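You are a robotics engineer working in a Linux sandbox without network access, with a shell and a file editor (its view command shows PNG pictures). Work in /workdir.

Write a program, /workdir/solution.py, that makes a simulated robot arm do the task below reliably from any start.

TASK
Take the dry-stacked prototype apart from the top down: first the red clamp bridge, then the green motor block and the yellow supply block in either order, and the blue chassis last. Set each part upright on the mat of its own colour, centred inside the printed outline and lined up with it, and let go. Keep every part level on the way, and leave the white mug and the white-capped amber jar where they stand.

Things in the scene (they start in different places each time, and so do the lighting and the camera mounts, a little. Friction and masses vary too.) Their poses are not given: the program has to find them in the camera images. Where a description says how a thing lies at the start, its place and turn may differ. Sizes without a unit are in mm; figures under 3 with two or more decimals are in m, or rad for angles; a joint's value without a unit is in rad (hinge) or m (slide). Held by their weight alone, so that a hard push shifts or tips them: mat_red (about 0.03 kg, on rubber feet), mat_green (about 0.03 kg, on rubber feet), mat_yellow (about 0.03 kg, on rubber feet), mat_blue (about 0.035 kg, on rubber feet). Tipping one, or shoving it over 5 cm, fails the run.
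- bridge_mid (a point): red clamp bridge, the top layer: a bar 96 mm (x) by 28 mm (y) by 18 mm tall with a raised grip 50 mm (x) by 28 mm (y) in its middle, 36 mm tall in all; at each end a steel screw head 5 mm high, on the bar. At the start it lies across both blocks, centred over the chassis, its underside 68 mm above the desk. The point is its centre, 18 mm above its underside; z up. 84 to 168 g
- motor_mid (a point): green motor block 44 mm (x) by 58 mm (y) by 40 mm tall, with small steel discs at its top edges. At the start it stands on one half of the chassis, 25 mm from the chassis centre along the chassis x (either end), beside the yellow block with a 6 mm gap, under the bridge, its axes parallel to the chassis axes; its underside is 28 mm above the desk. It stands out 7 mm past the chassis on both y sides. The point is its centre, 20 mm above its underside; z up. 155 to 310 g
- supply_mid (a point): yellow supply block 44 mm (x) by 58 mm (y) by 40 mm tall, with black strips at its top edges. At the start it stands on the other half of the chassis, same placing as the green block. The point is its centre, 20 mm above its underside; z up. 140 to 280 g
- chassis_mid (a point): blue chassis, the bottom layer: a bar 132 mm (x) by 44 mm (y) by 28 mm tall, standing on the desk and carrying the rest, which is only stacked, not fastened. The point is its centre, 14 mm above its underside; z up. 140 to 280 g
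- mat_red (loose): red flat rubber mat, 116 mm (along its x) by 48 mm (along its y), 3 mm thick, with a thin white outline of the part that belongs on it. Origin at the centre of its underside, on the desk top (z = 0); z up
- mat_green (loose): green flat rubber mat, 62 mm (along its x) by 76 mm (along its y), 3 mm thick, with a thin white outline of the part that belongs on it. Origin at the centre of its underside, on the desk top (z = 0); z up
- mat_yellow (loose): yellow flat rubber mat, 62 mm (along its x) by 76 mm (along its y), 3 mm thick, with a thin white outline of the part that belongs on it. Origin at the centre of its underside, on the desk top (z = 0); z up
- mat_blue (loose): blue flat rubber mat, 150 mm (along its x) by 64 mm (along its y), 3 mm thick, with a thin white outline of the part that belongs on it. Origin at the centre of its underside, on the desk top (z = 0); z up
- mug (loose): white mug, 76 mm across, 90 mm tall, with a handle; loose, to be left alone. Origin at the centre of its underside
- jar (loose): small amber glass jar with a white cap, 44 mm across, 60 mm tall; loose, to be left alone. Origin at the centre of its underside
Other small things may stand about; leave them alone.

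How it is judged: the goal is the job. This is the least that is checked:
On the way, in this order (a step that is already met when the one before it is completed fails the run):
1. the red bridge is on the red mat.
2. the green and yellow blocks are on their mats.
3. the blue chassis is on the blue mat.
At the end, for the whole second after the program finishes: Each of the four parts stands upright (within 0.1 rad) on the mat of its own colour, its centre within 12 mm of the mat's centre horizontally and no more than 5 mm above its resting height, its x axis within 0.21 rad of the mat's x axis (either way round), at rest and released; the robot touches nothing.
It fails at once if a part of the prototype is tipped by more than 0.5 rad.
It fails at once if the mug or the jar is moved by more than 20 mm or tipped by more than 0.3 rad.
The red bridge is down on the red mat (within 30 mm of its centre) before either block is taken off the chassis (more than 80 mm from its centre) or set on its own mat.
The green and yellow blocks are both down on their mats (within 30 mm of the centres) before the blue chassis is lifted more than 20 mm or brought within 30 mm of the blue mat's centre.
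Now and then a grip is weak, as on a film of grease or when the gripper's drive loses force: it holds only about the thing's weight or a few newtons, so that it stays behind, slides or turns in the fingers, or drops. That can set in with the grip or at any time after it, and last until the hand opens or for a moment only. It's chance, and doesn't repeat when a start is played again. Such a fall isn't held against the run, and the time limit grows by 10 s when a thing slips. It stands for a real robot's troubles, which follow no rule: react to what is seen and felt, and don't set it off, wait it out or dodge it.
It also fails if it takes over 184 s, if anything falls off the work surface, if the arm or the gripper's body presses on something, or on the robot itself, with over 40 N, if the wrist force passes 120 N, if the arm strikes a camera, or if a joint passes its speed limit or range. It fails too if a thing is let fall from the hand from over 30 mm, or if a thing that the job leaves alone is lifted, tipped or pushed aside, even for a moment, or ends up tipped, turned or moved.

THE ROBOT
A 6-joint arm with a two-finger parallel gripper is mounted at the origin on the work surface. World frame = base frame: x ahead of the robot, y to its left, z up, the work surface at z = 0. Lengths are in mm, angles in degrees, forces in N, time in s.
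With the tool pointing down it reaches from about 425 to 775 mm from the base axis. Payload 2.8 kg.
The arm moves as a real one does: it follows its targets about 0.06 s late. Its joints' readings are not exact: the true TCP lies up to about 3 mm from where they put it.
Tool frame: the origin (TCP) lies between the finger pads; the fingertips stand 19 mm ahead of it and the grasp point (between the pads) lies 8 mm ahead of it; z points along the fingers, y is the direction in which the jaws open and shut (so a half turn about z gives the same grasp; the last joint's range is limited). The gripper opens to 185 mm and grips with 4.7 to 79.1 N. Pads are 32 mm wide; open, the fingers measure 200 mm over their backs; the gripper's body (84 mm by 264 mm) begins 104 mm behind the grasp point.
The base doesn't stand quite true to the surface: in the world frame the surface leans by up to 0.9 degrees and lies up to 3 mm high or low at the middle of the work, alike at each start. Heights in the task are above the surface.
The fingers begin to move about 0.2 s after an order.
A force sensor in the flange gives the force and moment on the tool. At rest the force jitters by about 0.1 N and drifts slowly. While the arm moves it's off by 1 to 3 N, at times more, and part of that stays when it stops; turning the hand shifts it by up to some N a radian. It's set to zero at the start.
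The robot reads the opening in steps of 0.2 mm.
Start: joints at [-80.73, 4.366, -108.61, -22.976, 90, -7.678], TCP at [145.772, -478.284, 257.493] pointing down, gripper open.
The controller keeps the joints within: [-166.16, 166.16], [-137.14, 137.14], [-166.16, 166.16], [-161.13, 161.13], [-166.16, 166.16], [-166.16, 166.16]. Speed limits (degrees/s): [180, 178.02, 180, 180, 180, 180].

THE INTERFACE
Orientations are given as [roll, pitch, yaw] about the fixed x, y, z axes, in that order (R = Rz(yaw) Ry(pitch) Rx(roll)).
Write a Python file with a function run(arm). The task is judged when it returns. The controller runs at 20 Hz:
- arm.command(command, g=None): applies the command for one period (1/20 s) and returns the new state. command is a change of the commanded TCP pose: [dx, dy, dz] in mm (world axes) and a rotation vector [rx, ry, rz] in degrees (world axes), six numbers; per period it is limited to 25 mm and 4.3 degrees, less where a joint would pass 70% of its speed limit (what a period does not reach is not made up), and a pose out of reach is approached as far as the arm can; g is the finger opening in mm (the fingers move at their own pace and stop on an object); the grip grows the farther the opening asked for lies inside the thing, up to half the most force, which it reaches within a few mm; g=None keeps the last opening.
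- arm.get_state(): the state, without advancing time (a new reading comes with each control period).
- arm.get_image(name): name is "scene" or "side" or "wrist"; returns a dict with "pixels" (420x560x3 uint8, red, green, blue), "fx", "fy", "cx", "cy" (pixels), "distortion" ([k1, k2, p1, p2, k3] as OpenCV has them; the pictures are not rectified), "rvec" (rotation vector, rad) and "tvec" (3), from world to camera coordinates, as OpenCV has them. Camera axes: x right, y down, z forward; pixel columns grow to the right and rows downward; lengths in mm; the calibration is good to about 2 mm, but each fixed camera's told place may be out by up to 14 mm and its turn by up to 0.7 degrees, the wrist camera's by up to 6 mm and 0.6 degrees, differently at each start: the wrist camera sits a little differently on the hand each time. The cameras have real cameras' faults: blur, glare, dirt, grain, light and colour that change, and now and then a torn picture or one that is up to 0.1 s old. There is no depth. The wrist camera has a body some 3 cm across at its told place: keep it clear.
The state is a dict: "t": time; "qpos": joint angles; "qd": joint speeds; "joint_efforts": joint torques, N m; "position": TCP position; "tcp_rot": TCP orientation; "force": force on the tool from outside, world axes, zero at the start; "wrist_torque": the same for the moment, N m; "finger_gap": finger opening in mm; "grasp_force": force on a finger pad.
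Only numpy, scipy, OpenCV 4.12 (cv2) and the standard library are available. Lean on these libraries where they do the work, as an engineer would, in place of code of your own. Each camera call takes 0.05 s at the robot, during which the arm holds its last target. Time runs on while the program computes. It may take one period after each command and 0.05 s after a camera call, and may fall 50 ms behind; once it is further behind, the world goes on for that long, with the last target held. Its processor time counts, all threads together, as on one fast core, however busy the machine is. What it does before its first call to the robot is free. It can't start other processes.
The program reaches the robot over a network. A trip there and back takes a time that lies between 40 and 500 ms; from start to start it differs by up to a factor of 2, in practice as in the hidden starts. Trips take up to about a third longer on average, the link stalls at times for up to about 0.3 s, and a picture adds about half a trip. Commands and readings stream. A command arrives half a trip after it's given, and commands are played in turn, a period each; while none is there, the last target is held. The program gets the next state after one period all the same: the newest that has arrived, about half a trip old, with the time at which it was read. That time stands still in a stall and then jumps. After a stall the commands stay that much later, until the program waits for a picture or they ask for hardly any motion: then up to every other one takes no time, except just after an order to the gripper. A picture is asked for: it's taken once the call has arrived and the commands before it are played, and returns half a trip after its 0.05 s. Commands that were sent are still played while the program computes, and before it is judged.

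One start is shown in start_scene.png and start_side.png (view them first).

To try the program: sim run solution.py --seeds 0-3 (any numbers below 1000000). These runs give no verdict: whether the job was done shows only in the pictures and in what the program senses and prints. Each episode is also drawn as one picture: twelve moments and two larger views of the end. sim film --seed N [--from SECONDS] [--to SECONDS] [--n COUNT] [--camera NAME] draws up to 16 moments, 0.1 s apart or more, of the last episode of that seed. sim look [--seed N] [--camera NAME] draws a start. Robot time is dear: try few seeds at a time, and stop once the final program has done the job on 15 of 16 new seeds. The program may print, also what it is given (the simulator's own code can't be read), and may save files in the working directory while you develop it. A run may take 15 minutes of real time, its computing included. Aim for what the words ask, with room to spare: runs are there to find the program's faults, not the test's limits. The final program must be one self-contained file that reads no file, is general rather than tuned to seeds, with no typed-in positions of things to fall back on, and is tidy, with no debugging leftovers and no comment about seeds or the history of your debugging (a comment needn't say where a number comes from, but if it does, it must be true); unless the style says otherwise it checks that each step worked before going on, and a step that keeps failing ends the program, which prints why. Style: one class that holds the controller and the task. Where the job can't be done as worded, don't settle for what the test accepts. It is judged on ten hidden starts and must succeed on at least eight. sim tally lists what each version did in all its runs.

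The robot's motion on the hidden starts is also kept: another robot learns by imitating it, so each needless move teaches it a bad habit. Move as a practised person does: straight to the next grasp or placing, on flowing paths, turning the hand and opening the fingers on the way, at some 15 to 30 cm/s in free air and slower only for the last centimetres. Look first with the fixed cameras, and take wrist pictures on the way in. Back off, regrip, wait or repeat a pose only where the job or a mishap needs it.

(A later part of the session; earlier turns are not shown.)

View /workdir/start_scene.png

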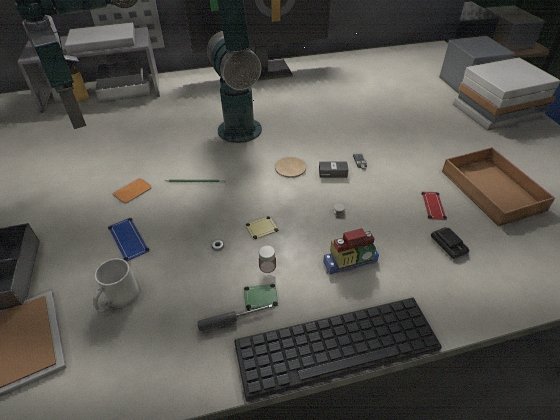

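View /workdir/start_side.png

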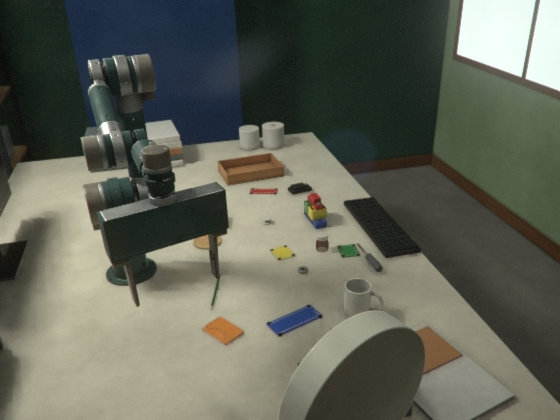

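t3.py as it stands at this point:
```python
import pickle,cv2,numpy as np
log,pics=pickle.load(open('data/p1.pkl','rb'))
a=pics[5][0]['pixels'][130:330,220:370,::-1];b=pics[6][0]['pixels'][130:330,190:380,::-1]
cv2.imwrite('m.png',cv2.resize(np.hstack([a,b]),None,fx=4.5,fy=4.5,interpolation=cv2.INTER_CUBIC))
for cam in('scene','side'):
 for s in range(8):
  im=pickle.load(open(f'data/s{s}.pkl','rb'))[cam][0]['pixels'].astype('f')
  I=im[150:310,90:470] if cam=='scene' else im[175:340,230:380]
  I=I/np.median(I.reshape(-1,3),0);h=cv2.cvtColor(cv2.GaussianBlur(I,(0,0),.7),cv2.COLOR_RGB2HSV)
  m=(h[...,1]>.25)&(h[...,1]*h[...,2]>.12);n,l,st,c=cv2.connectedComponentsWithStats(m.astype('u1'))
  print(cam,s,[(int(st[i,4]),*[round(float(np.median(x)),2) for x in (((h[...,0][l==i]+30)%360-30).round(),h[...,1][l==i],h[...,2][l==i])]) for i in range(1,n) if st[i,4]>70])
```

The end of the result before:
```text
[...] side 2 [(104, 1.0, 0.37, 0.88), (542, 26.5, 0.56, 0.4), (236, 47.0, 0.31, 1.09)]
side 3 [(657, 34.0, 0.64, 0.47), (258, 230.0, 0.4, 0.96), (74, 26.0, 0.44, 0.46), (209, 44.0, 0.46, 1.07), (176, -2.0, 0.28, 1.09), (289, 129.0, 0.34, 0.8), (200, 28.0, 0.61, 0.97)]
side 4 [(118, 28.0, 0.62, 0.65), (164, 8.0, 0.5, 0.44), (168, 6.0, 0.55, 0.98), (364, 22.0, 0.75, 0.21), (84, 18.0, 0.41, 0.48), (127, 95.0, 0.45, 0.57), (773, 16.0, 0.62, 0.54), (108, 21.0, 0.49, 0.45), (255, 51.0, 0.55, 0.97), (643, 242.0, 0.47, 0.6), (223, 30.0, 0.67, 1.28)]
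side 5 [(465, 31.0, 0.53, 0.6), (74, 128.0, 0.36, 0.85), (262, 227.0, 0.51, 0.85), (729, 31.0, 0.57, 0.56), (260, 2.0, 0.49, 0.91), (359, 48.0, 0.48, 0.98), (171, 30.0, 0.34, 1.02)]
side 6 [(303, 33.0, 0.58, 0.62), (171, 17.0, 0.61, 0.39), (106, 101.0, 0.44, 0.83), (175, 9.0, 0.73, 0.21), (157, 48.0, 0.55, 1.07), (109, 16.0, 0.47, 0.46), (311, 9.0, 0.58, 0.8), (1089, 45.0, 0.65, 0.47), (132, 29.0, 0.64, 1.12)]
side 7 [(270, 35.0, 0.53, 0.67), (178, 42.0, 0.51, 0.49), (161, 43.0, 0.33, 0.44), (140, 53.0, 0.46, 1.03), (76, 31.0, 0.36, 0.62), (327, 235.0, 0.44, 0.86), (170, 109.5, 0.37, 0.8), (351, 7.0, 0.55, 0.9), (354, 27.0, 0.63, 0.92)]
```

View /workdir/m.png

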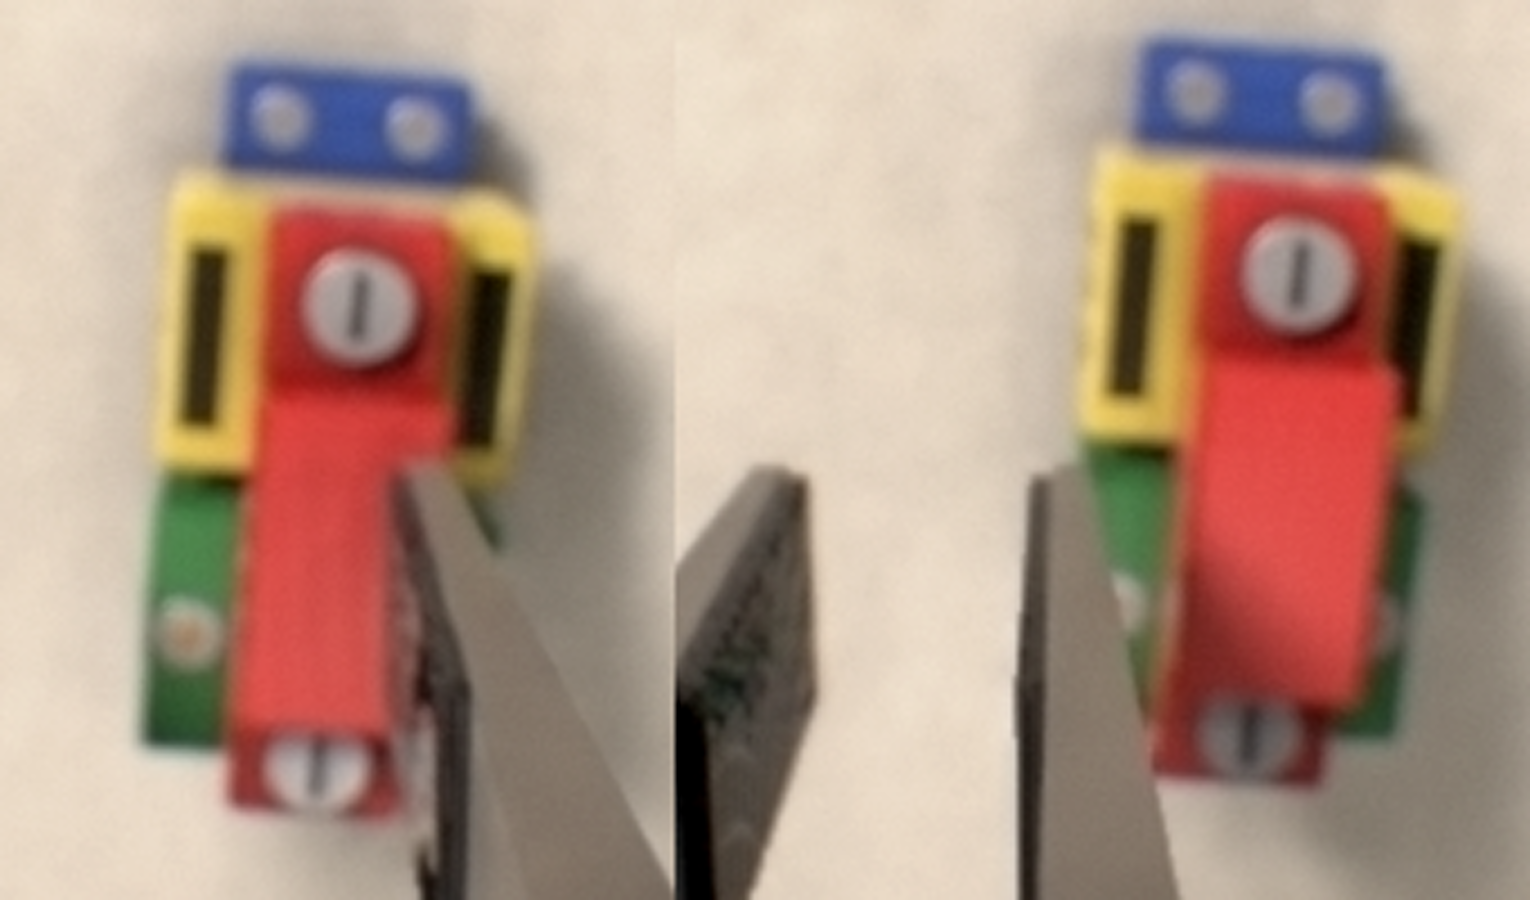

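```bash
cd /workdir; cat > vis.py <<'E'
"""Take the dry-stacked prototype apart and set each part on the mat of its colour.

The fixed cameras find the stack and the mats, the wrist camera refines them on the way
in, and the finger and wrist forces confirm each grip and each touchdown.

All geometry is in the desk frame: the base frame, leaned and lifted so that the desk is
z = 0. A pose is [x, y, z, yaw] in mm and rad; z is a thing's underside, or the fingertips.
"""
from itertools import product
from types import SimpleNamespace

import cv2
import numpy as np
from scipy.ndimage import map_coordinates
from scipy.optimize import least_squares
from scipy.spatial.transform import Rotation

# Lean and height of the desk in the base frame, measured by touching it with the fingertips.
DESK_LEAN = Rotation.from_rotvec([-0.0065, 0.0046, 0.0]).as_matrix()
DESK_ORIGIN = np.array([0.0, 0.0, 2.5])

# Hue ranges in degrees. In a label image 0 is colourless and these are 1 to 4.
HUES = {"red": (-25, 21), "green": (80, 175), "yellow": (38, 72), "blue": (200, 270)}
LABELS = {colour: i + 1 for i, colour in enumerate(HUES)}
MAT_THICKNESS = 3.0
TIP_AHEAD = 19.0
WORK_RADII = (330.0, 830.0)


def box(length, width, bottom, top, x=0.0, y=0.0):
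    """The eight corners of an upright box."""
    return np.array(list(product((x - length / 2, x + length / 2),
                                 (y - width / 2, y + width / 2), (bottom, top))), float)


def disc(radius, x, y, z):
    """Points round a level disc."""
    angle = np.linspace(0, 2 * np.pi, 10, endpoint=False)
    return np.c_[x + radius * np.cos(angle), y + radius * np.sin(angle), np.full(10, z)]


def shape(colour, boxes, marks):
    """A thing's model: coloured boxes, lowest first, and the colourless marks on them."""
    return SimpleNamespace(label=LABELS[colour], boxes=boxes, marks=marks,
                           size=np.ptp(np.vstack(boxes), axis=0))


def mat_shape(colour, length, width):
    """A mat's model: a thin slab with a black foot at each corner."""
    feet = [disc(6, i * (length / 2 - 4), j * (width / 2 - 4), MAT_THICKNESS)
            for i, j in product((-1, 1), repeat=2)]
    return shape(colour, [box(length, width, 1, MAT_THICKNESS)], feet)


SHAPES = {
    "bridge": shape("red", [box(96, 28, 0, 18), box(50, 28, 18, 36)],
                    [disc(8, x, 0, 22) for x in (-36, 36)]),
    "motor": shape("green", [box(44, 58, 0, 40)], [disc(5, 0, y, 40) for y in (-22, 22)]),
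    "supply": shape("yellow", [box(44, 58, 0, 40)], [box(28, 7, 40, 40, y=y) for y in (-22, 22)]),
    "chassis": shape("blue", [box(132, 44, 0, 28)],
                     [disc(5, x, y, 29) for x, y in product((-57, 57), (-12, 12))]),
    "red mat": mat_shape("red", 116, 48),
    "green mat": mat_shape("green", 62, 76),
    "yellow mat": mat_shape("yellow", 62, 76),
    "blue mat": mat_shape("blue", 150, 64),
}
MAT_OF = {"bridge": "red mat", "motor": "green mat", "supply": "yellow mat", "chassis": "blue mat"}
# A layout is a rigid group of things: each one's offset from the group's pose.
STACK = {"bridge": (0, 0, 68), "motor": (25, 0, 28), "supply": (-25, 0, 28), "chassis": (0, 0, 0)}


# ---------------------------------------------------------------- geometry

def wrap(angle, period=2 * np.pi):
    return (angle + period / 2) % period - period / 2


def place(points, pose):
    """Points given in a thing's own frame, in the desk frame."""
    c, s = np.cos(pose[3]), np.sin(pose[3])
    return np.asarray(points) @ np.array([[c, s, 0], [-s, c, 0], [0, 0, 1]]) + pose[:3]


def alone(name):
    """The layout of a single thing."""
    return {name: (0, 0, 0)}


def spread(layout, pose):
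    """The poses of a layout's members."""
    return {name: np.append(place(offset, pose), pose[3]) for name, offset in layout.items()}


def project(view, points):
    """Pixel coordinates of desk-frame points."""
    local = (np.reshape(points, (-1, 3)) - view.centre) @ view.axes
    rays = np.clip(local / np.maximum(local[:, 2:], 1.0), -1.3, 1.3)
    rays[:, 2] = 1.0
    return cv2.projectPoints(rays, np.zeros(3), np.zeros(3), view.matrix, view.distortion)[0][:, 0]


def unproject(view, pixel, height):
    """The [x, y] at which a pixel's ray passes the given height."""
    ideal = cv2.undistortPoints(np.array([[pixel]], float), view.matrix, view.distortion)
    ray = view.axes @ np.append(ideal, 1.0)
    return (view.centre + ray * (height - view.centre[2]) / ray[2])[:2]


# ---------------------------------------------------------------- vision

def make_view(image):
    """A picture with its camera in the desk frame and its colours measured against the desk's."""
    axes = Rotation.from_rotvec(np.ravel(image["rvec"])).as_matrix().T
    pixels = np.asarray(image["pixels"], np.float32)
    view = SimpleNamespace(
        matrix=np.array([[image["fx"], 0, image["cx"]], [0, image["fy"], image["cy"]], [0, 0, 1]]),
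        distortion=np.array(image["distortion"], float),
        axes=DESK_LEAN.T @ axes,
        centre=DESK_LEAN.T @ (-axes @ np.ravel(image["tvec"]) - DESK_ORIGIN),
        hidden=np.zeros(pixels.shape[:2], np.uint8))
    desk = np.median(pixels[image["desk"]][::5, ::5].reshape(-1, 3), axis=0)
    balanced = cv2.transform(cv2.GaussianBlur(pixels, (0, 0), 0.7), np.diag(1 / (desk + 1)))
    hue, saturation, value = cv2.split(cv2.cvtColor(balanced, cv2.COLOR_RGB2HSV))
    vividness = saturation * np.sqrt(value)
    in_range = [(hue >= low) & (hue <= high) | (hue >= low + 360) for low, high in HUES.values()]
    view.brightness = value
    view.vividness = [None] + [vividness * mask for mask in in_range]
    # The threshold follows the strongest colour nearby, since glare can wash a whole face out.
    threshold = np.maximum(0.11, 0.45 * cv2.dilate(vividness, np.ones((7, 7))))
    coloured = np.clip((vividness - threshold) / 0.06 + 0.5, 0, 1)
    masks = [coloured * mask for mask in in_range]
    view.masks = [1 - sum(masks)] + masks
    return view


def outlines(view, poses):
    """(label, pixel points) for each convex piece of the things, from back to front."""
    pieces = []
    for name, pose in poses.items():
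        model = SHAPES[name]
        depth = -np.linalg.norm(pose[:3] - view.centre)
        own = [(model.label, b) for b in model.boxes] + [(0, m) for m in model.marks]
        pieces += [((round(pose[2]), depth, points[:, 2].max()), label, place(points, pose))
                   for label, points in own]
    pieces.sort(key=lambda piece: piece[0])
    return [(label, project(view, points)) for _, label, points in pieces]


def paint(canvas, pieces, corner=(0, 0), value=None):
    """Fill the pieces in with their labels, or all with one value."""
    for label, points in pieces:
        hull = cv2.convexHull(np.round((points - corner) * 16).astype(np.int32))
        cv2.fillConvexPoly(canvas, hull, label if value is None else value, shift=4)
    return canvas


def surroundings(view, layout, pose, others):
    """The labels expected behind a layout, and the pixels where something may hide it."""
    top = max(p[2] + SHAPES[name].size[2] for name, p in spread(layout, pose).items())
    taller = {name: p for name, p in others.items() if p[2] + SHAPES[name].size[2] > top + 1}
    behind = paint(np.zeros_like(view.hidden), outlines(view, others))
    hidden = paint(view.hidden.copy(), outlines(view, taller), value=1)
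    return behind, cv2.dilate(hidden, np.ones((5, 5))) > 0


def crop(image, corner, size):
    """A window of an image, with zeros outside it."""
    shift = np.array([[1, 0, -corner[0]], [0, 1, -corner[1]]], float)
    return cv2.warpAffine(image, shift, tuple(size), flags=cv2.INTER_NEAREST)


def match(view, layout, guesses, others, reach):
    """Slide a drawing of the layout up to reach mm about each guessed pose; return the best fit.

    Only pixels that the layout would change count. seen is their share of the drawing,
    and quality runs from -1 (none of them agrees with it) to 1 (all do).
    """
    best = SimpleNamespace(pose=None, score=0.0, seen=0.0, quality=-1.0)
    if not guesses:
        return best
    behind, hidden = surroundings(view, layout, guesses[0], others)
    explained = sum(mask * (behind == label) for label, mask in enumerate(view.masks))
    labels = {0} | {SHAPES[name].label for name in layout}
    gains = {label: (view.masks[label] - explained) * ~hidden for label in labels}
    backdrop = (behind + 1) * ~hidden
    middle = 0.7 * max(offset[2] + SHAPES[name].size[2] for name, offset in layout.items())
    for guess in guesses:
        anchor = guess[:3] + [0, 0, middle]
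        margin = int(reach * view.matrix[0, 0] / np.linalg.norm(anchor - view.centre))
        pieces = outlines(view, spread(layout, guess))
        extent = cv2.boundingRect(np.vstack([points for _, points in pieces]).astype(np.float32))
        corner, size = np.array(extent[:2]), np.array(extent[2:]) + 1
        drawing = paint(np.full(size[::-1], 255, np.uint8), pieces, corner)
        scores = sum(cv2.matchTemplate(crop(gain, corner - margin, size + 2 * margin),
                                       np.float32(drawing == label), cv2.TM_CCORR)
                     for label, gain in gains.items())
        _, total, _, at = cv2.minMaxLoc(scores)
        area = np.sum(drawing < 255)
        if total / area > best.score:
            shift = np.array(at) - margin
            under = crop(backdrop, corner + shift, size)
            telling = max(np.sum((drawing < 255) & (under > 0) & (under != drawing + 1)), 1)
            xy = unproject(view, project(view, anchor)[0] + shift, anchor[2])
            best = SimpleNamespace(pose=np.r_[xy, guess[2:]], score=total / area,
                                   seen=telling / area, quality=total / telling)
    return best


def search(view, layout, height, others):
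    """Match a layout, at every turn, to each patch of its first member's colour."""
    name, offset = next(iter(layout.items()))
    model = SHAPES[name]
    mask = cv2.morphologyEx(np.uint8(view.masks[model.label] > 0.5), cv2.MORPH_OPEN, np.ones((3, 3)))
    _, _, stats, centres = cv2.connectedComponentsWithStats(mask)
    spots = [unproject(view, centres[i], height + offset[2] + 0.7 * model.size[2])
             for i in np.argsort(-stats[:, cv2.CC_STAT_AREA])[1:]
             if stats[i, cv2.CC_STAT_AREA] >= 20]
    spots = [xy for xy in spots if xy[0] > 0 and WORK_RADII[0] < np.hypot(*xy) < WORK_RADII[1]]
    turns = np.radians(np.arange(0, 180 if len(layout) == 1 else 360, 15))
    return match(view, layout, [np.r_[xy, height, yaw] for xy in spots[:4] for yaw in turns],
                 others, reach=35)


def strongest_drop(image, pixels, normals, reach):
    """Where an image falls most steeply along each normal: the pixels, and the slopes there."""
    steps = np.arange(-reach - 1, reach + 1.1, 0.25)
    lines = pixels[:, None] + steps[:, None] * normals[:, None]
    profiles = map_coordinates(image, [lines[..., 1], lines[..., 0]], order=1, mode="nearest")
    slopes = (profiles[:, :-8] - profiles[:, 8:]) / 2
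    return pixels + steps[4 + slopes.argmax(axis=1), None] * normals, slopes.max(axis=1)


def edge_samples(view, start, end, inside, spacing):
    """Points along an edge, with their normals in the picture, away from a point inside."""
    points = np.linspace(start, end, max(2, int(np.linalg.norm(end - start) / spacing)))
    a, b, inner = project(view, [start, end, inside])
    normal = np.array([b[1] - a[1], a[0] - b[0]]) / (np.linalg.norm(b - a) + 1e-9)
    return points, np.tile(normal * np.sign(normal @ (a - inner)), (len(points), 1))


def silhouette(view, name, pose):
    """Samples of the outlines of a thing's boxes, short of their corners."""
    samples = []
    for corners in SHAPES[name].boxes:
        corners = place(corners, pose)
        ring = corners[cv2.convexHull(np.float32(project(view, corners)), returnPoints=False)[:, 0]]
        trim = 4.0 if name in MAT_OF else 12.0
        for a, b in zip(ring, np.roll(ring, 1, axis=0)):
            length = np.linalg.norm(b - a)
            if length > 3 * trim:
                inset = (b - a) * trim / length
                samples.append(edge_samples(view, a + inset, b - inset, corners.mean(axis=0), 2.5))
    return [np.vstack(column) for column in zip(*samples)]


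def refine(view, layout, pose, others):
    """Fit a layout's outline to the edges of its colours, from a nearby pose."""
    behind, hidden = surroundings(view, layout, pose, others)
    for reach in (5, 3, 2):
        poses = spread(layout, pose)
        drawing = paint(behind.copy(), outlines(view, poses))
        drawing[hidden] = 255
        edges = []
        for name in layout:
            label = SHAPES[name].label
            points, normals = silhouette(view, name, poses[name])
            pixels = project(view, points)
            inner, outer = (map_coordinates(drawing, (pixels + side * normals).T[::-1],
                                            order=0, cval=255) for side in (-2, 3))
            found, slopes = strongest_drop(view.vividness[label], pixels, normals, reach)
            keep = (inner == label) & (outer != label) & (outer != 255) & (slopes > 0.025)
            edges.append((points[keep] - pose[:3], normals[keep], found[keep]))
        points, normals, found = (np.vstack(column) for column in zip(*edges))

        def misfit(change):
            dx, dy, turn, blur = change
            moved = place(points, np.r_[pose[:3] + [dx, dy, 0], turn])
            errors = np.sum((project(view, moved) - found) * normals, axis=1) + blur
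            return np.r_[errors, change / [5, 5, 0.2, 0.5]]

        dx, dy, turn, _ = least_squares(misfit, np.zeros(4), loss="soft_l1", f_scale=0.7,
                                        x_scale=[1, 1, 0.02, 1], ftol=1e-3, max_nfev=8).x
        pose = pose + [dx, dy, 0, turn]
    return pose


def hand_points(points, hand):
    """Points in the tool frame, with its origin at the fingertips, in the desk frame."""
    return place(np.asarray(points, float) * [1, -1, -1], hand)


def remounted(view, mount):
    """The view with its camera shifted and turned in its own axes."""
    return SimpleNamespace(**{**vars(view), "centre": view.centre + view.axes @ mount[:3],
                              "axes": view.axes @ Rotation.from_rotvec(mount[3:]).as_matrix()})


def calibrate_mount(view, hand, gap):
    """The wrist camera's mounting error, from the edges of the open gripper in its picture."""
    lines = [([42, -45, -115], [42, 55, -115], [0, 0, -200])]
    for y in (-gap / 2, gap / 2):
        lines += [([-10, y, 0], [10, y, 0], [0, y, -20]),
                  ([-16, y, -6], [-16, y, -45], [0, y, -20])]
    scale = np.array([3.0] * 3 + [0.005] * 3)
    mount = np.zeros(6)
    for reach in (16, 4):
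        current = remounted(view, mount)
        samples = [edge_samples(current, *hand_points(line, hand), 2.0) for line in lines]
        points, normals = (np.vstack(column) for column in zip(*samples))
        found, _ = strongest_drop(-view.brightness, project(current, points), normals, reach)

        def misfit(trial):
            errors = np.sum((project(remounted(view, trial), points) - found) * normals, axis=1)
            return np.r_[errors / 2, trial / scale]

        mount = least_squares(misfit, mount, loss="soft_l1", f_scale=0.5, x_scale=scale).x
    return mount


def hide_hand(view, hand, gap):
    """Mark the pixels of a wrist view that the gripper covers."""
    solids = [box(88, 200, -140, -112)]
    for side in (-1, 1):
        solids += [np.vstack([box(34, 9, 1, 1, y=side * (gap / 2 + 3)),
                              box(48, 22, -112, -112, y=side * (gap / 2 + 10))]),
                   box(80, 44, -115, -104, y=side * (gap / 2 + 20))]
    paint(view.hidden, [(1, project(view, hand_points(solid, hand))) for solid in solids])

E
cat > tv.py <<'E'
import pickle,time,sys
from vis import *
np.set_printoptions(precision=2,suppress=True,linewidth=200)
DESK={'scene':np.s_[150:300,90:470],'side':np.s_[175:340,230:380],'wrist':np.s_[:300]}
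def mv(im,c): return make_view({**im,'desk':DESK[c]})
def hand_of(s):
    R=DESK_LEAN.T@Rotation.from_euler('xyz',s['tcp_rot'],degrees=True).as_matrix()
    p=DESK_LEAN.T@(s['position']-DESK_ORIGIN)+19*R[:,2]
    return np.r_[p,np.arctan2(R[1,0],R[0,0])],R
def draw(im,v,poses,k=2):
    I=cv2.resize(im['pixels'][...,::-1],None,fx=k,fy=k,interpolation=cv2.INTER_CUBIC)
    for l,p in outlines(v,poses): cv2.polylines(I,[cv2.convexHull(np.int32(((p+.5)*k-.5)*16))],True,(255,255,0),1,cv2.LINE_AA,4)
    for c in cv2.findContours(v.hidden,cv2.RETR_LIST,cv2.CHAIN_APPROX_SIMPLE)[0]: cv2.polylines(I,[np.int32(c*k)],True,(255,0,255))
    return I
if __name__=='__main__':
  T=[]
  for s in range(8):
    d=pickle.load(open(f'data/s{s}.pkl','rb'))
    for cam in('scene','side'):
        t=time.process_time();v=mv(d[cam][0],cam);W={}
        o=''
        for L in [STACK]+[alone(m) for m in MAT_OF.values()]:
            f=search(v,L,0,W)
            if f.pose is None:o+=' none';continue
            p=refine(v,L,f.pose,W);W.update(spread(L,p));o+=' | %.2f %.2f %4.0f %4.0f %4.0f'%(f.score,f.quality,p[0],p[1],np.degrees(p[3]))
        print(s,cam[:4],o,round(time.process_time()-t,2))
        if cam=='scene':T.append(draw(d[cam][0],v,W)[280:640,160:920])
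  cv2.imwrite('m.png',np.vstack([np.hstack(T[i:i+2]) for i in range(0,8,2)]))
E
export OMP_NUM_THREADS=1 OPENBLAS_NUM_THREADS=1; python3 tv.py
```

View /workdir/m.png

```text
0 scen  | 0.36 0.40  423   49  251 | 0.78 0.88  632  217  141 | 0.78 0.90  658  -42   18 | 0.50 0.57  554 -406  144 | 0.83 0.89  568  393  153 0.76
0 side  | 0.31 0.34  436   47  253 | 0.46 0.54  638  203  140 | 0.43 0.51  663  -53   24 | 0.33 0.38  553 -398  113 | 0.90 1.00  236  575   17 0.78
1 scen  | 0.23 0.27  640  182  341 | 0.70 0.79  476 -336   36 | 0.68 0.78  655 -193   -7 | 0.69 0.79  470   -7    4 | 0.72 0.77  461  351   -4 0.53
1 side  | 0.41 0.44  629  155  340 | 0.60 0.68  460 -358   35 | 0.84 1.00  117  569   77 | 0.62 0.74  456  -30  182 | 0.44 0.48  451  326  176 0.46
2 scen  | 0.44 0.47  401 -310  144 | 0.69 0.79  400  303  147 | 0.69 0.79  610  194  145 | 0.86 0.99  669  444  106 | 0.71 0.76  503  -10   11 0.66
2 side  | 0.20 0.22  408 -309  143 | 0.50 0.58  415  314  149 | 0.46 0.56  624  211   48 | 0.74 0.86  569 -262  153 | 0.73 0.80  515   -0   12 0.6
3 scen  | 0.28 0.32  448  351  164 | 0.71 0.79  658 -189    7 | 0.69 0.79  448 -372  154 | 0.69 0.79  473    5    1 | 0.65 0.70  643  171   37 0.44
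3 side  | 0.17 0.18  443  316  163 | 0.66 0.76  653 -214    6 | 0.70 0.81  443 -391  153 | 0.61 0.72  468  -23    2 | 0.49 0.53  637  139   36 0.38
4 scen  | 0.39 0.43  480   24  188 | 0.73 0.83  446  358  147 | 0.71 0.80  621  188  155 | 0.81 0.92  645 -168   -1 | 0.63 0.68  465 -363  -10 0.34
4 side  | 0.06 0.07  490   20   19 | 0.84 0.99  290  415  120 | 0.39 0.48  625  183  142 | 0.70 0.83  646 -173  177 | 0.56 0.59  473 -362  168 0.47
5 scen  | 0.43 0.47  616 -151  325 | 0.76 0.86  468   -8  164 | 0.60 0.69  435  347  142 | 0.72 0.82  474 -353  160 | 0.79 0.84  635  187   28 0.38
5 side  | 0.39 0.42  615 -126  324 | 0.63 0.72  466   19  163 | 0.43 0.53  435  383   72 | 0.76 0.89  472 -333  159 | 0.44 0.48  635  218   27 0.55
6 scen  | 0.34 0.37  535 -398  340 | 0.71 0.80  439  -57  171 | 0.62 0.71  451  337  166 | 0.74 0.85  656  203   29 | 0.75 0.81  557 -270   23 0.63
6 side  | 0.17 0.19  539 -384  339 | 0.61 0.71  654  452  175 | 0.84 1.00   64  299  103 | 0.75 0.91  131  667  125 | 0.12 0.64  564 -260   24 0.87
7 scen  | 0.50 0.54  364  411   59 | 0.71 0.80  528 -221  158 | 0.76 0.87  600  -76   26 | 0.73 0.84  529  242  162 | 0.78 0.84  417   43    4 0.66
7 side  | 0.03 0.03  362  421   68 | 0.65 0.74  527 -220  158 | 0.63 0.75  597  -74   29 | 0.81 1.00  684  424  166 | 0.50 0.55  413   43    5 0.56
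```

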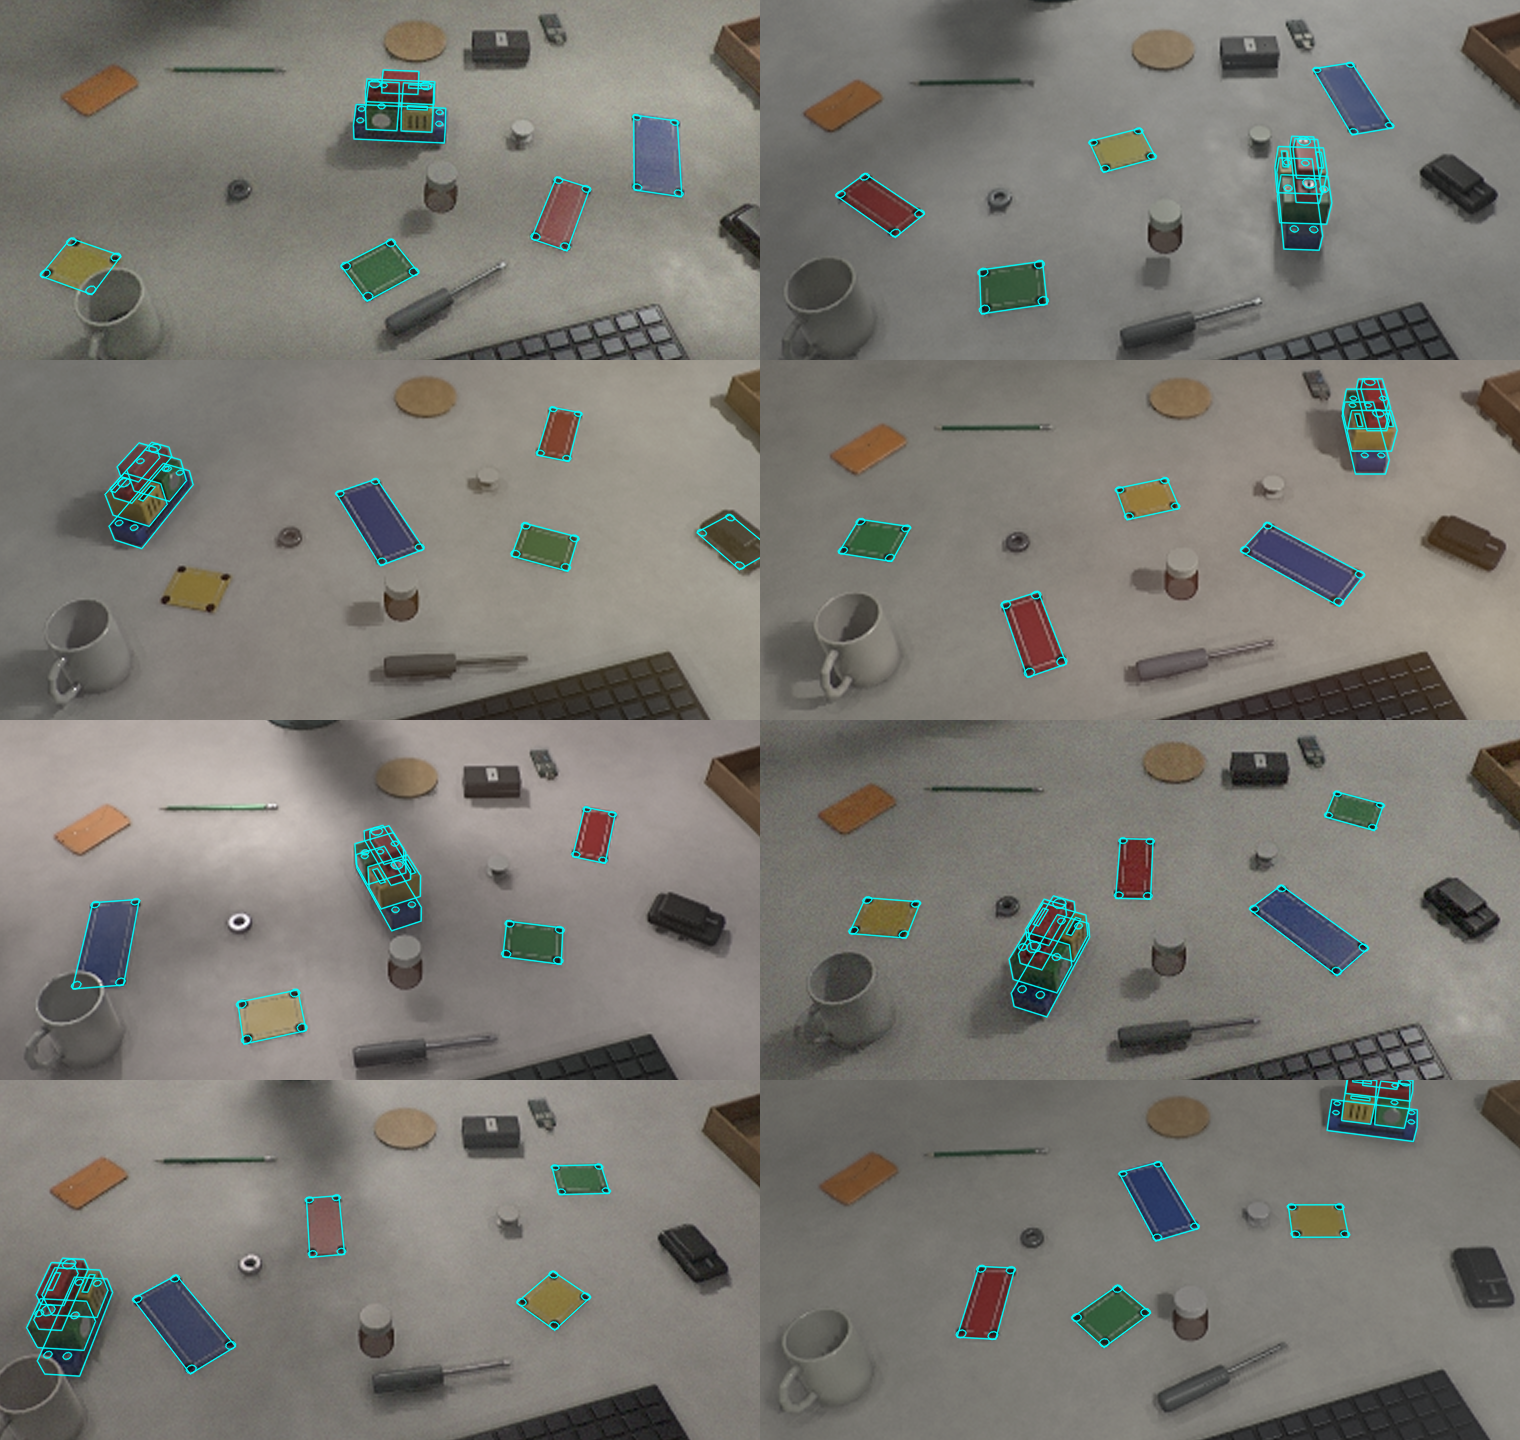

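```bash
cd /workdir; export OMP_NUM_THREADS=1 OPENBLAS_NUM_THREADS=1; python3 - <<'E'
s=open('vis.py').read()
s=s.replace('''    desk = np.median(pixels[image["desk"]][::5, ::5].reshape(-1, 3), axis=0)
    balanced = cv2.transform(cv2.GaussianBlur(pixels, (0, 0), 0.7), np.diag(1 / (desk + 1)))
    hue, saturation, value = cv2.split(cv2.cvtColor(balanced, cv2.COLOR_RGB2HSV))
    vividness = saturation * np.sqrt(value)
    in_range = [(hue >= low) & (hue <= high) | (hue >= low + 360) for low, high in HUES.values()]
''','''    radius, bearing = np.meshgrid(np.linspace(380, 740, 25), np.linspace(-1.3, 1.0, 70))
    grid = project(view, np.dstack([radius * np.cos(bearing), radius * np.sin(bearing), 0 * radius]))
    grid = grid[np.all((grid >= 0) & (grid < [pixels.shape[1], 0.8 * pixels.shape[0]]), axis=1)]
    desk = np.median(pixels[grid[:, 1].astype(int), grid[:, 0].astype(int)], axis=0)
    black = np.percentile(pixels[::4, ::4].reshape(-1, 3), 1, axis=0)
    gain = 0.9 / np.maximum(desk - black, 10)
    balanced = np.maximum(cv2.transform(pixels, np.c_[np.diag(gain), 0.1 - gain * black]), 0.01)
    hue, saturation, value = cv2.split(cv2.cvtColor(balanced, cv2.COLOR_RGB2HSV))
    vividness = saturation * np.sqrt(value)
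    in_range = [((hue >= low) & (hue <= high) | (hue >= low + 360)) & (value >= darkest)
                for low, high, darkest in COLOURS.values()]
''')
s=s.replace('pixels = np.asarray(image["pixels"], np.float32)','pixels = cv2.GaussianBlur(np.asarray(image["pixels"], np.float32), (0, 0), 0.7)')
s=s.replace('''# Hue ranges in degrees. In a label image 0 is colourless and these are 1 to 4.
HUES = {"red": (-25, 21), "green": (80, 175), "yellow": (38, 72), "blue": (200, 270)}
LABELS = {colour: i + 1 for i, colour in enumerate(HUES)}''','''# Hue range in degrees, and least brightness as a share of the desk's.
COLOURS = {"red": (-25, 19, 0.15), "green": (85, 175, 0.15),
           "yellow": (38, 72, 0.4), "blue": (200, 270, 0.15)}
# In a label image, 0 stands for anything colourless.
LABELS = {colour: i + 1 for i, colour in enumerate(COLOURS)}''')
a=s.index('def match(');b=s.index('def strongest_drop')
s=s[:a]+'''def match(view, layout, guesses, others, reach):
    """Slide a drawing of the layout up to reach mm about each guessed pose; return the best fit.

    Only the pixels that the layout would change count: seen is their share of the drawing,
    quality is 1 if all of them agree with it, and score is the product of the two.
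    """
    best = SimpleNamespace(pose=None, score=0.0, seen=0.0, quality=0.0)
    behind, hidden = surroundings(view, layout, guesses[0], others)
    explained = sum(mask * (behind == label) for label, mask in enumerate(view.masks))
    colours = [SHAPES[name].label for name in layout]
    gains = {label: (view.masks[label] - explained) * ~hidden for label in [0] + colours}
    gains[RIM] = -sum(np.maximum(gains[label], 0) for label in colours)
    backdrop = (behind + 1) * ~hidden
    middle = 0.7 * max(offset[2] + SHAPES[name].size[2] for name, offset in layout.items())
    for guess in guesses:
        anchor = guess[:3] + [0, 0, middle]
        margin = int(reach * view.matrix[0, 0] / np.linalg.norm(anchor - view.centre))
        pieces = outlines(view, spread(layout, guess))
        extent = cv2.boundingRect(np.vstack([points for _, points in pieces]).astype(np.float32))
        corner, size = np.array(extent[:2]) - 4, np.array(extent[2:]) + 9
        drawing = paint(np.full(size[::-1], BLANK, np.uint8), pieces, corner)
        body = drawing != BLANK
        drawing[cv2.dilate(np.uint8(body), np.ones((7, 7))) > body] = RIM
        scores = sum(cv2.matchTemplate(crop(gain, corner - margin, size + 2 * margin),
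                                       np.float32(drawing == label), cv2.TM_CCORR)
                     for label, gain in gains.items())
        _, total, _, at = cv2.minMaxLoc(scores)
        if total / body.sum() > best.score:
            shift = np.array(at) - margin
            under = crop(backdrop, corner + shift, size)
            telling = max(np.sum(body & (under > 0) & (under != drawing + 1)), 1)
            xy = unproject(view, project(view, anchor)[0] + shift, anchor[2])
            best = SimpleNamespace(pose=np.r_[xy, guess[2:]], score=total / body.sum(),
                                   seen=telling / body.sum(), quality=total / telling)
    return best


def patches(view, name, height, others):
    """The [x, y] of the largest unexplained patches of a thing's colour within the arm's reach."""
    model = SHAPES[name]
    known = paint(np.zeros_like(view.hidden), outlines(view, others)) == model.label
    mask = np.uint8((view.masks[model.label] > 0.5) & ~known & (view.hidden == 0))
    _, _, stats, centres = cv2.connectedComponentsWithStats(
        cv2.morphologyEx(mask, cv2.MORPH_OPEN, np.ones((3, 3))))
    areas = stats[1:, cv2.CC_STAT_AREA]
    spots = [unproject(view, centres[i + 1], height + 0.7 * model.size[2])
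             for i in np.argsort(-areas) if areas[i] >= 20]
    return [xy for xy in spots if xy[0] > 0 and WORK_RADII[0] < np.hypot(*xy) < WORK_RADII[1]][:4]


def search(view, witness, layout, others):
    """Find a layout on the desk in one view; a second view helps to tell it from lookalikes."""
    name, offset = next(iter(layout.items()))
    turns = np.radians(np.arange(0, 180 if len(layout) == 1 else 360, 15))
    fits = [match(view, layout, [np.r_[xy, 0, yaw] for yaw in turns], others, reach=35)
            for xy in patches(view, name, offset[2], others)]
    fits = [fit for fit in fits if fit.score > 0.15]
    for fit in fits:
        fit.score += 0.5 * match(witness, layout, [fit.pose], others, reach=45).score
    return max(fits, key=lambda fit: fit.score, default=None)


'''+s[b:]
s=s.replace('MAT_THICKNESS = 3.0','RIM, BLANK = 254, 255\nMAT_THICKNESS = 3.0').replace('drawing[hidden] = 255','drawing[hidden] = BLANK').replace('cval=255','cval=BLANK').replace('outer != 255','outer != BLANK')
open('vis.py','w').write(s)
E
mkdir -p looks; for s in $(seq 10 49); do f=$(sim look --seed $s | awk '{print $2}'); mv $f looks/sc$s.png; done
cat > t4.py <<'E'
from tv import *
import glob
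for s in range(8):
    d=pickle.load(open(f'data/s{s}.pkl','rb'))
    V=[make_view(d[c][0]) for c in('scene','side')]
    for v,w in (V,V[::-1]):
        t=time.process_time();W={};o=''
        for L in [STACK]+[alone(m) for m in MAT_OF.values()]:
            f=search(v,w,L,W)
            if f is None:o+=' | none';continue
            p=refine(v,L,f.pose,W);W.update(spread(L,p));o+=' | %.2f %.2f %4.0f %4.0f %4.0f'%(f.score,f.quality,p[0],p[1],np.degrees(p[3]))
        print(s,o,round(time.process_time()-t,2))
    h,_=hand_of(d['state']);m=calibrate_mount(make_view(d['wrist'][0]),h,d['state']['finger_gap']);print('    mount',m[:3],np.degrees(m[3:]))
T=[]
for s in range(10,50):
    im={**d['scene'][0],'pixels':cv2.imread(f'looks/sc{s}.png')[...,::-1]};v=make_view(im);W={};o=''
    for L in [STACK]+[alone(m) for m in MAT_OF.values()]:
        n,off=next(iter(L.items()))
        F=sorted([match(v,L,[np.r_[xy,0,y] for y in np.radians(np.arange(0,360,15))],W,35) for xy in patches(v,n,off[2],W)],key=lambda f:-f.score)
        o+=' | '+' '.join('%.2f'%f.score for f in F).ljust(15)
        if F and F[0].pose is not None: W.update(spread(L,refine(v,L,F[0].pose,W)))
    print(s,o);T.append(cv2.resize(draw(im,v,W)[280:640,160:920],None,fx=.5,fy=.5,interpolation=cv2.INTER_AREA))
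cv2.imwrite('m.png',np.vstack([np.hstack(T[i:i+4]) for i in range(0,40,4)]))
E
python3 t4.py
```

View /workdir/m.png

```text
0  | 0.48 0.41  423   49  252 | 0.98 0.84  633  217  141 | 0.96 0.88  658  -42   18 | 0.58 0.57  550 -410   39 | 1.06 0.87  568  393  154 0.51
0  | 0.39 0.23  437   48  254 | 0.83 0.54  638  203  140 | 0.72 0.46  662  -52   17 | 0.51 0.33  560 -402  134 | 0.88 0.53  577  380  152 0.66
    mount [-2.26  4.21  2.04] [2.09 0.02 0.53]
1  | 0.39 0.21  640  182  341 | 1.02 0.77  476 -336   36 | 0.92 0.76  655 -193   -7 | 1.00 0.82  470   -7    4 | 0.96 0.78  462  351   -3 0.76
1  | 0.48 0.39  629  154  340 | 0.98 0.72  460 -358   35 | 0.81 0.55  639 -219  172 | 0.93 0.73  456  -31  182 | 0.72 0.47  451  326  176 0.61
    mount [2.08 2.37 1.28] [1.31 0.21 0.29]
2  | 0.48 0.44  401 -310  144 | 0.85 0.72  399  304  147 | 0.80 0.74  610  194  144 | 1.05 0.81  558 -266  151 | 0.99 0.76  503  -10   11 0.5
2  | none | 0.75 0.60  415  314  149 | 0.55 0.40  625  211   36 | 1.07 0.86  569 -261  153 | 0.98 0.71  515   -0   12 0.5
    mount [-1.56  4.21 -1.35] [ 2.16 -0.21  0.  ]
3  | 0.31 0.25  447  351  165 | 1.01 0.78  658 -189    7 | 1.01 0.76  448 -372  153 | 0.98 0.79  473    5    1 | 0.93 0.70  643  171   37 0.59
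3  | none | 1.00 0.74  653 -213    7 | 0.96 0.73  443 -390  151 | 0.89 0.69  468  -23    3 | 0.83 0.56  638  140   36 0.61
    mount [-0.98  1.29  4.68] [0.3  0.02 0.33]
4  | 0.36 0.38  479   24  188 | 0.93 0.82  446  359  147 | 0.81 0.75  621  188  155 | 1.09 0.90  644 -168   -1 | 0.90 0.66  465 -363  170 0.9
4  | none | 0.52 0.59  509  161   29 | 0.67 0.42  626  184  147 | 1.00 0.78  647 -173  177 | 0.89 0.62  472 -362  167 0.64
    mount [-1.53 -2.47 -0.83] [-1.43  0.04  0.31]
5  | 0.57 0.45  616 -151  326 | 1.00 0.82  468   -8  164 | 0.77 0.69  435  347  140 | 1.02 0.81  474 -353  160 | 0.96 0.84  635  187   28 0.47
5  | 0.54 0.34  615 -126  323 | 1.02 0.73  466   19  163 | 0.67 0.55  431  383   59 | 1.06 0.82  472 -332  159 | 0.83 0.48  634  218   27 0.61
    mount [-3.43 -2.59  2.43] [-2.22  0.04 -0.4 ]
6  | 0.33 0.33  535 -398  340 | 0.96 0.80  439  -57  171 | 0.83 0.70  451  337  167 | 0.98 0.84  656  203   29 | 0.83 0.78  557 -270   23 0.85
6  | none | 0.84 0.60  445  -43  -10 | 0.73 0.56  462  351  163 | 0.89 0.68  668  216   29 | none 0.79
    mount [-3.58  1.96  5.6 ] [0.89 0.14 0.15]
7  | 0.49 0.54  364  411   59 | 1.00 0.80  528 -221  158 | 1.00 0.84  600  -76   25 | 0.99 0.87  529  242  162 | 1.05 0.83  417   43    4 0.58
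7  | none | 0.99 0.73  527 -220  158 | 0.93 0.69  597  -74   26 | 0.85 0.65  524  242  -17 | 0.93 0.59  413   42    5 0.47
    mount [-1.35 -0.28  3.08] [0.12 0.24 0.  ]
10  | 0.20 0.00 0.00 0.00 | 0.79 0.00 0.00  | 0.63            | 0.82            | 0.78           
11  | 0.27 0.00 0.00 0.00 | 0.66 0.00       | 0.67            | 0.70            | 0.72           
12  | 0.19 0.00 0.00  | 0.70 0.00       | 0.63            | 0.70            | 0.62           
13  | 0.27 0.00 0.00 0.00 | 0.60 0.00 0.00  | 0.50            | 0.59            | 0.64           
14  | 0.35 0.00       | 0.71            | 0.67            | 0.74            | 0.71           
15  | 0.32 0.00 0.00  | 0.69 0.00       | 0.59            | 0.74 0.00       | 0.70           
16  | 0.31 0.00 0.00  | 0.69 0.00       | 0.57            | 0.70            | 0.68           
17  | 0.29 0.00 0.00 0.00 | 0.68 0.00 0.00 0.00 | 0.58            | 0.66            | 0.59           
18  | 0.25 0.00 0.00  | 0.66 0.00       | 0.58            | 0.64            | 0.75 0.00      
19  | 0.25 0.00 0.00 0.00 | 0.58 0.00 0.00  | 0.55            | 0.57            | 0.66           
20  | 0.22 0.00       | 0.71            | 0.56            | 0.69 0.07 0.00  | 0.58           
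21  | 0.23 0.00 0.00 0.00 | 0.73 0.02 0.01 0.00 | 0.65            | 0.71            | 0.71 0.30 0.00 
22  | 0.08 0.00       | 0.64            | 0.60            | 0.70 0.66 0.00 0.00 | 0.67           
23  | 0.37 0.00 0.00  | 0.64 0.00       | 0.49            | 0.57            | 0.67           
24  | 0.38 0.00 0.00  | 0.65 0.00       | 0.53            | 0.74            | 0.64           
25  | 0.35 0.00 0.00  | 0.62 0.00       | 0.62            | 0.71 0.00       | 0.69           
26  | 0.22 0.00 0.00  | 0.60 0.00       | 0.60            | 0.63            | 0.68           
27  | 0.27 0.00 0.00  | 0.65 0.00       | 0.40            | 0.62            | 0.64           
28  | 0.25 0.00 0.00  | 0.63 0.00       | 0.63 0.00       | 0.70            | 0.70           
29  | 0.22 0.00 0.00  | 0.53 0.00       | 0.46            | 0.67            | 0.63           
30  | 0.35 0.00 0.00  | 0.60 0.00       | 0.41            | 0.70 0.00       | 0.71           
31  | 0.27 0.00 0.00  | 0.66 0.00       | 0.00 0.00       | 0.65            | 0.76           
32  | 0.10 0.00       | 0.72            | 0.65            | 0.65 0.00       | 0.70           
33  | 0.30 0.00 0.00  | 0.63 0.00       | 0.63            | 0.67            | 0.71 0.00 0.00 0.00
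34  | 0.41 0.00 0.00  | 0.70 0.00       | 0.66            | 0.75            | 0.71           
35  | 0.25 0.06 0.00 0.00 | 0.67 0.00       | 0.54            | 0.68 0.00       | 0.51           
36  | 0.40 0.00 0.00  | 0.53 0.00       | 0.45            | 0.62            | 0.63           
37  | 0.19 0.00 0.00  | 0.65 0.00       | 0.43            | 0.63            | 0.68           
38  | 0.39 0.00 0.00  | 0.67 0.00       | 0.64            | 0.65            | 0.80 0.00      
39  | 0.23 0.00 0.00  | 0.59 0.00       | 0.51 0.00       | 0.55            | 0.63           
40  | 0.00 0.00 0.00 0.00 | 0.59 0.29 0.00 0.00 | 0.64            | 0.71 0.50 0.26 0.00 | 0.66 0.00      
41  | 0.36 0.00 0.00  | 0.73 0.00       | 0.55            | 0.67            | 0.75           
42  | 0.40 0.00 0.00  | 0.83 0.00       | 0.62            | 0.80            | 0.74           
43  | 0.16 0.00 0.00 0.00 | 0.67 0.06 0.00  | 0.27            | 0.54            | 0.33           
44  | 0.13 0.00 0.00 0.00 | 0.64 0.21 0.00 0.00 | 0.50            | 0.56 0.00       | 0.51           
45  | 0.16 0.00 0.00  | 0.68 0.00       | 0.54            | 0.68            | 0.68           
46  | 0.21 0.00 0.00  | 0.71 0.00       | 0.58            | 0.74            | 0.84           
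47  | 0.30 0.00 0.00  | 0.65 0.00       | 0.63            | 0.70            | 0.67           
48  | 0.17 0.00       | 0.68            | 0.53            | 0.57 0.00       | 0.70           
49  | 0.35 0.00       | 0.68            | 0.61            | 0.69            | 0.70
```

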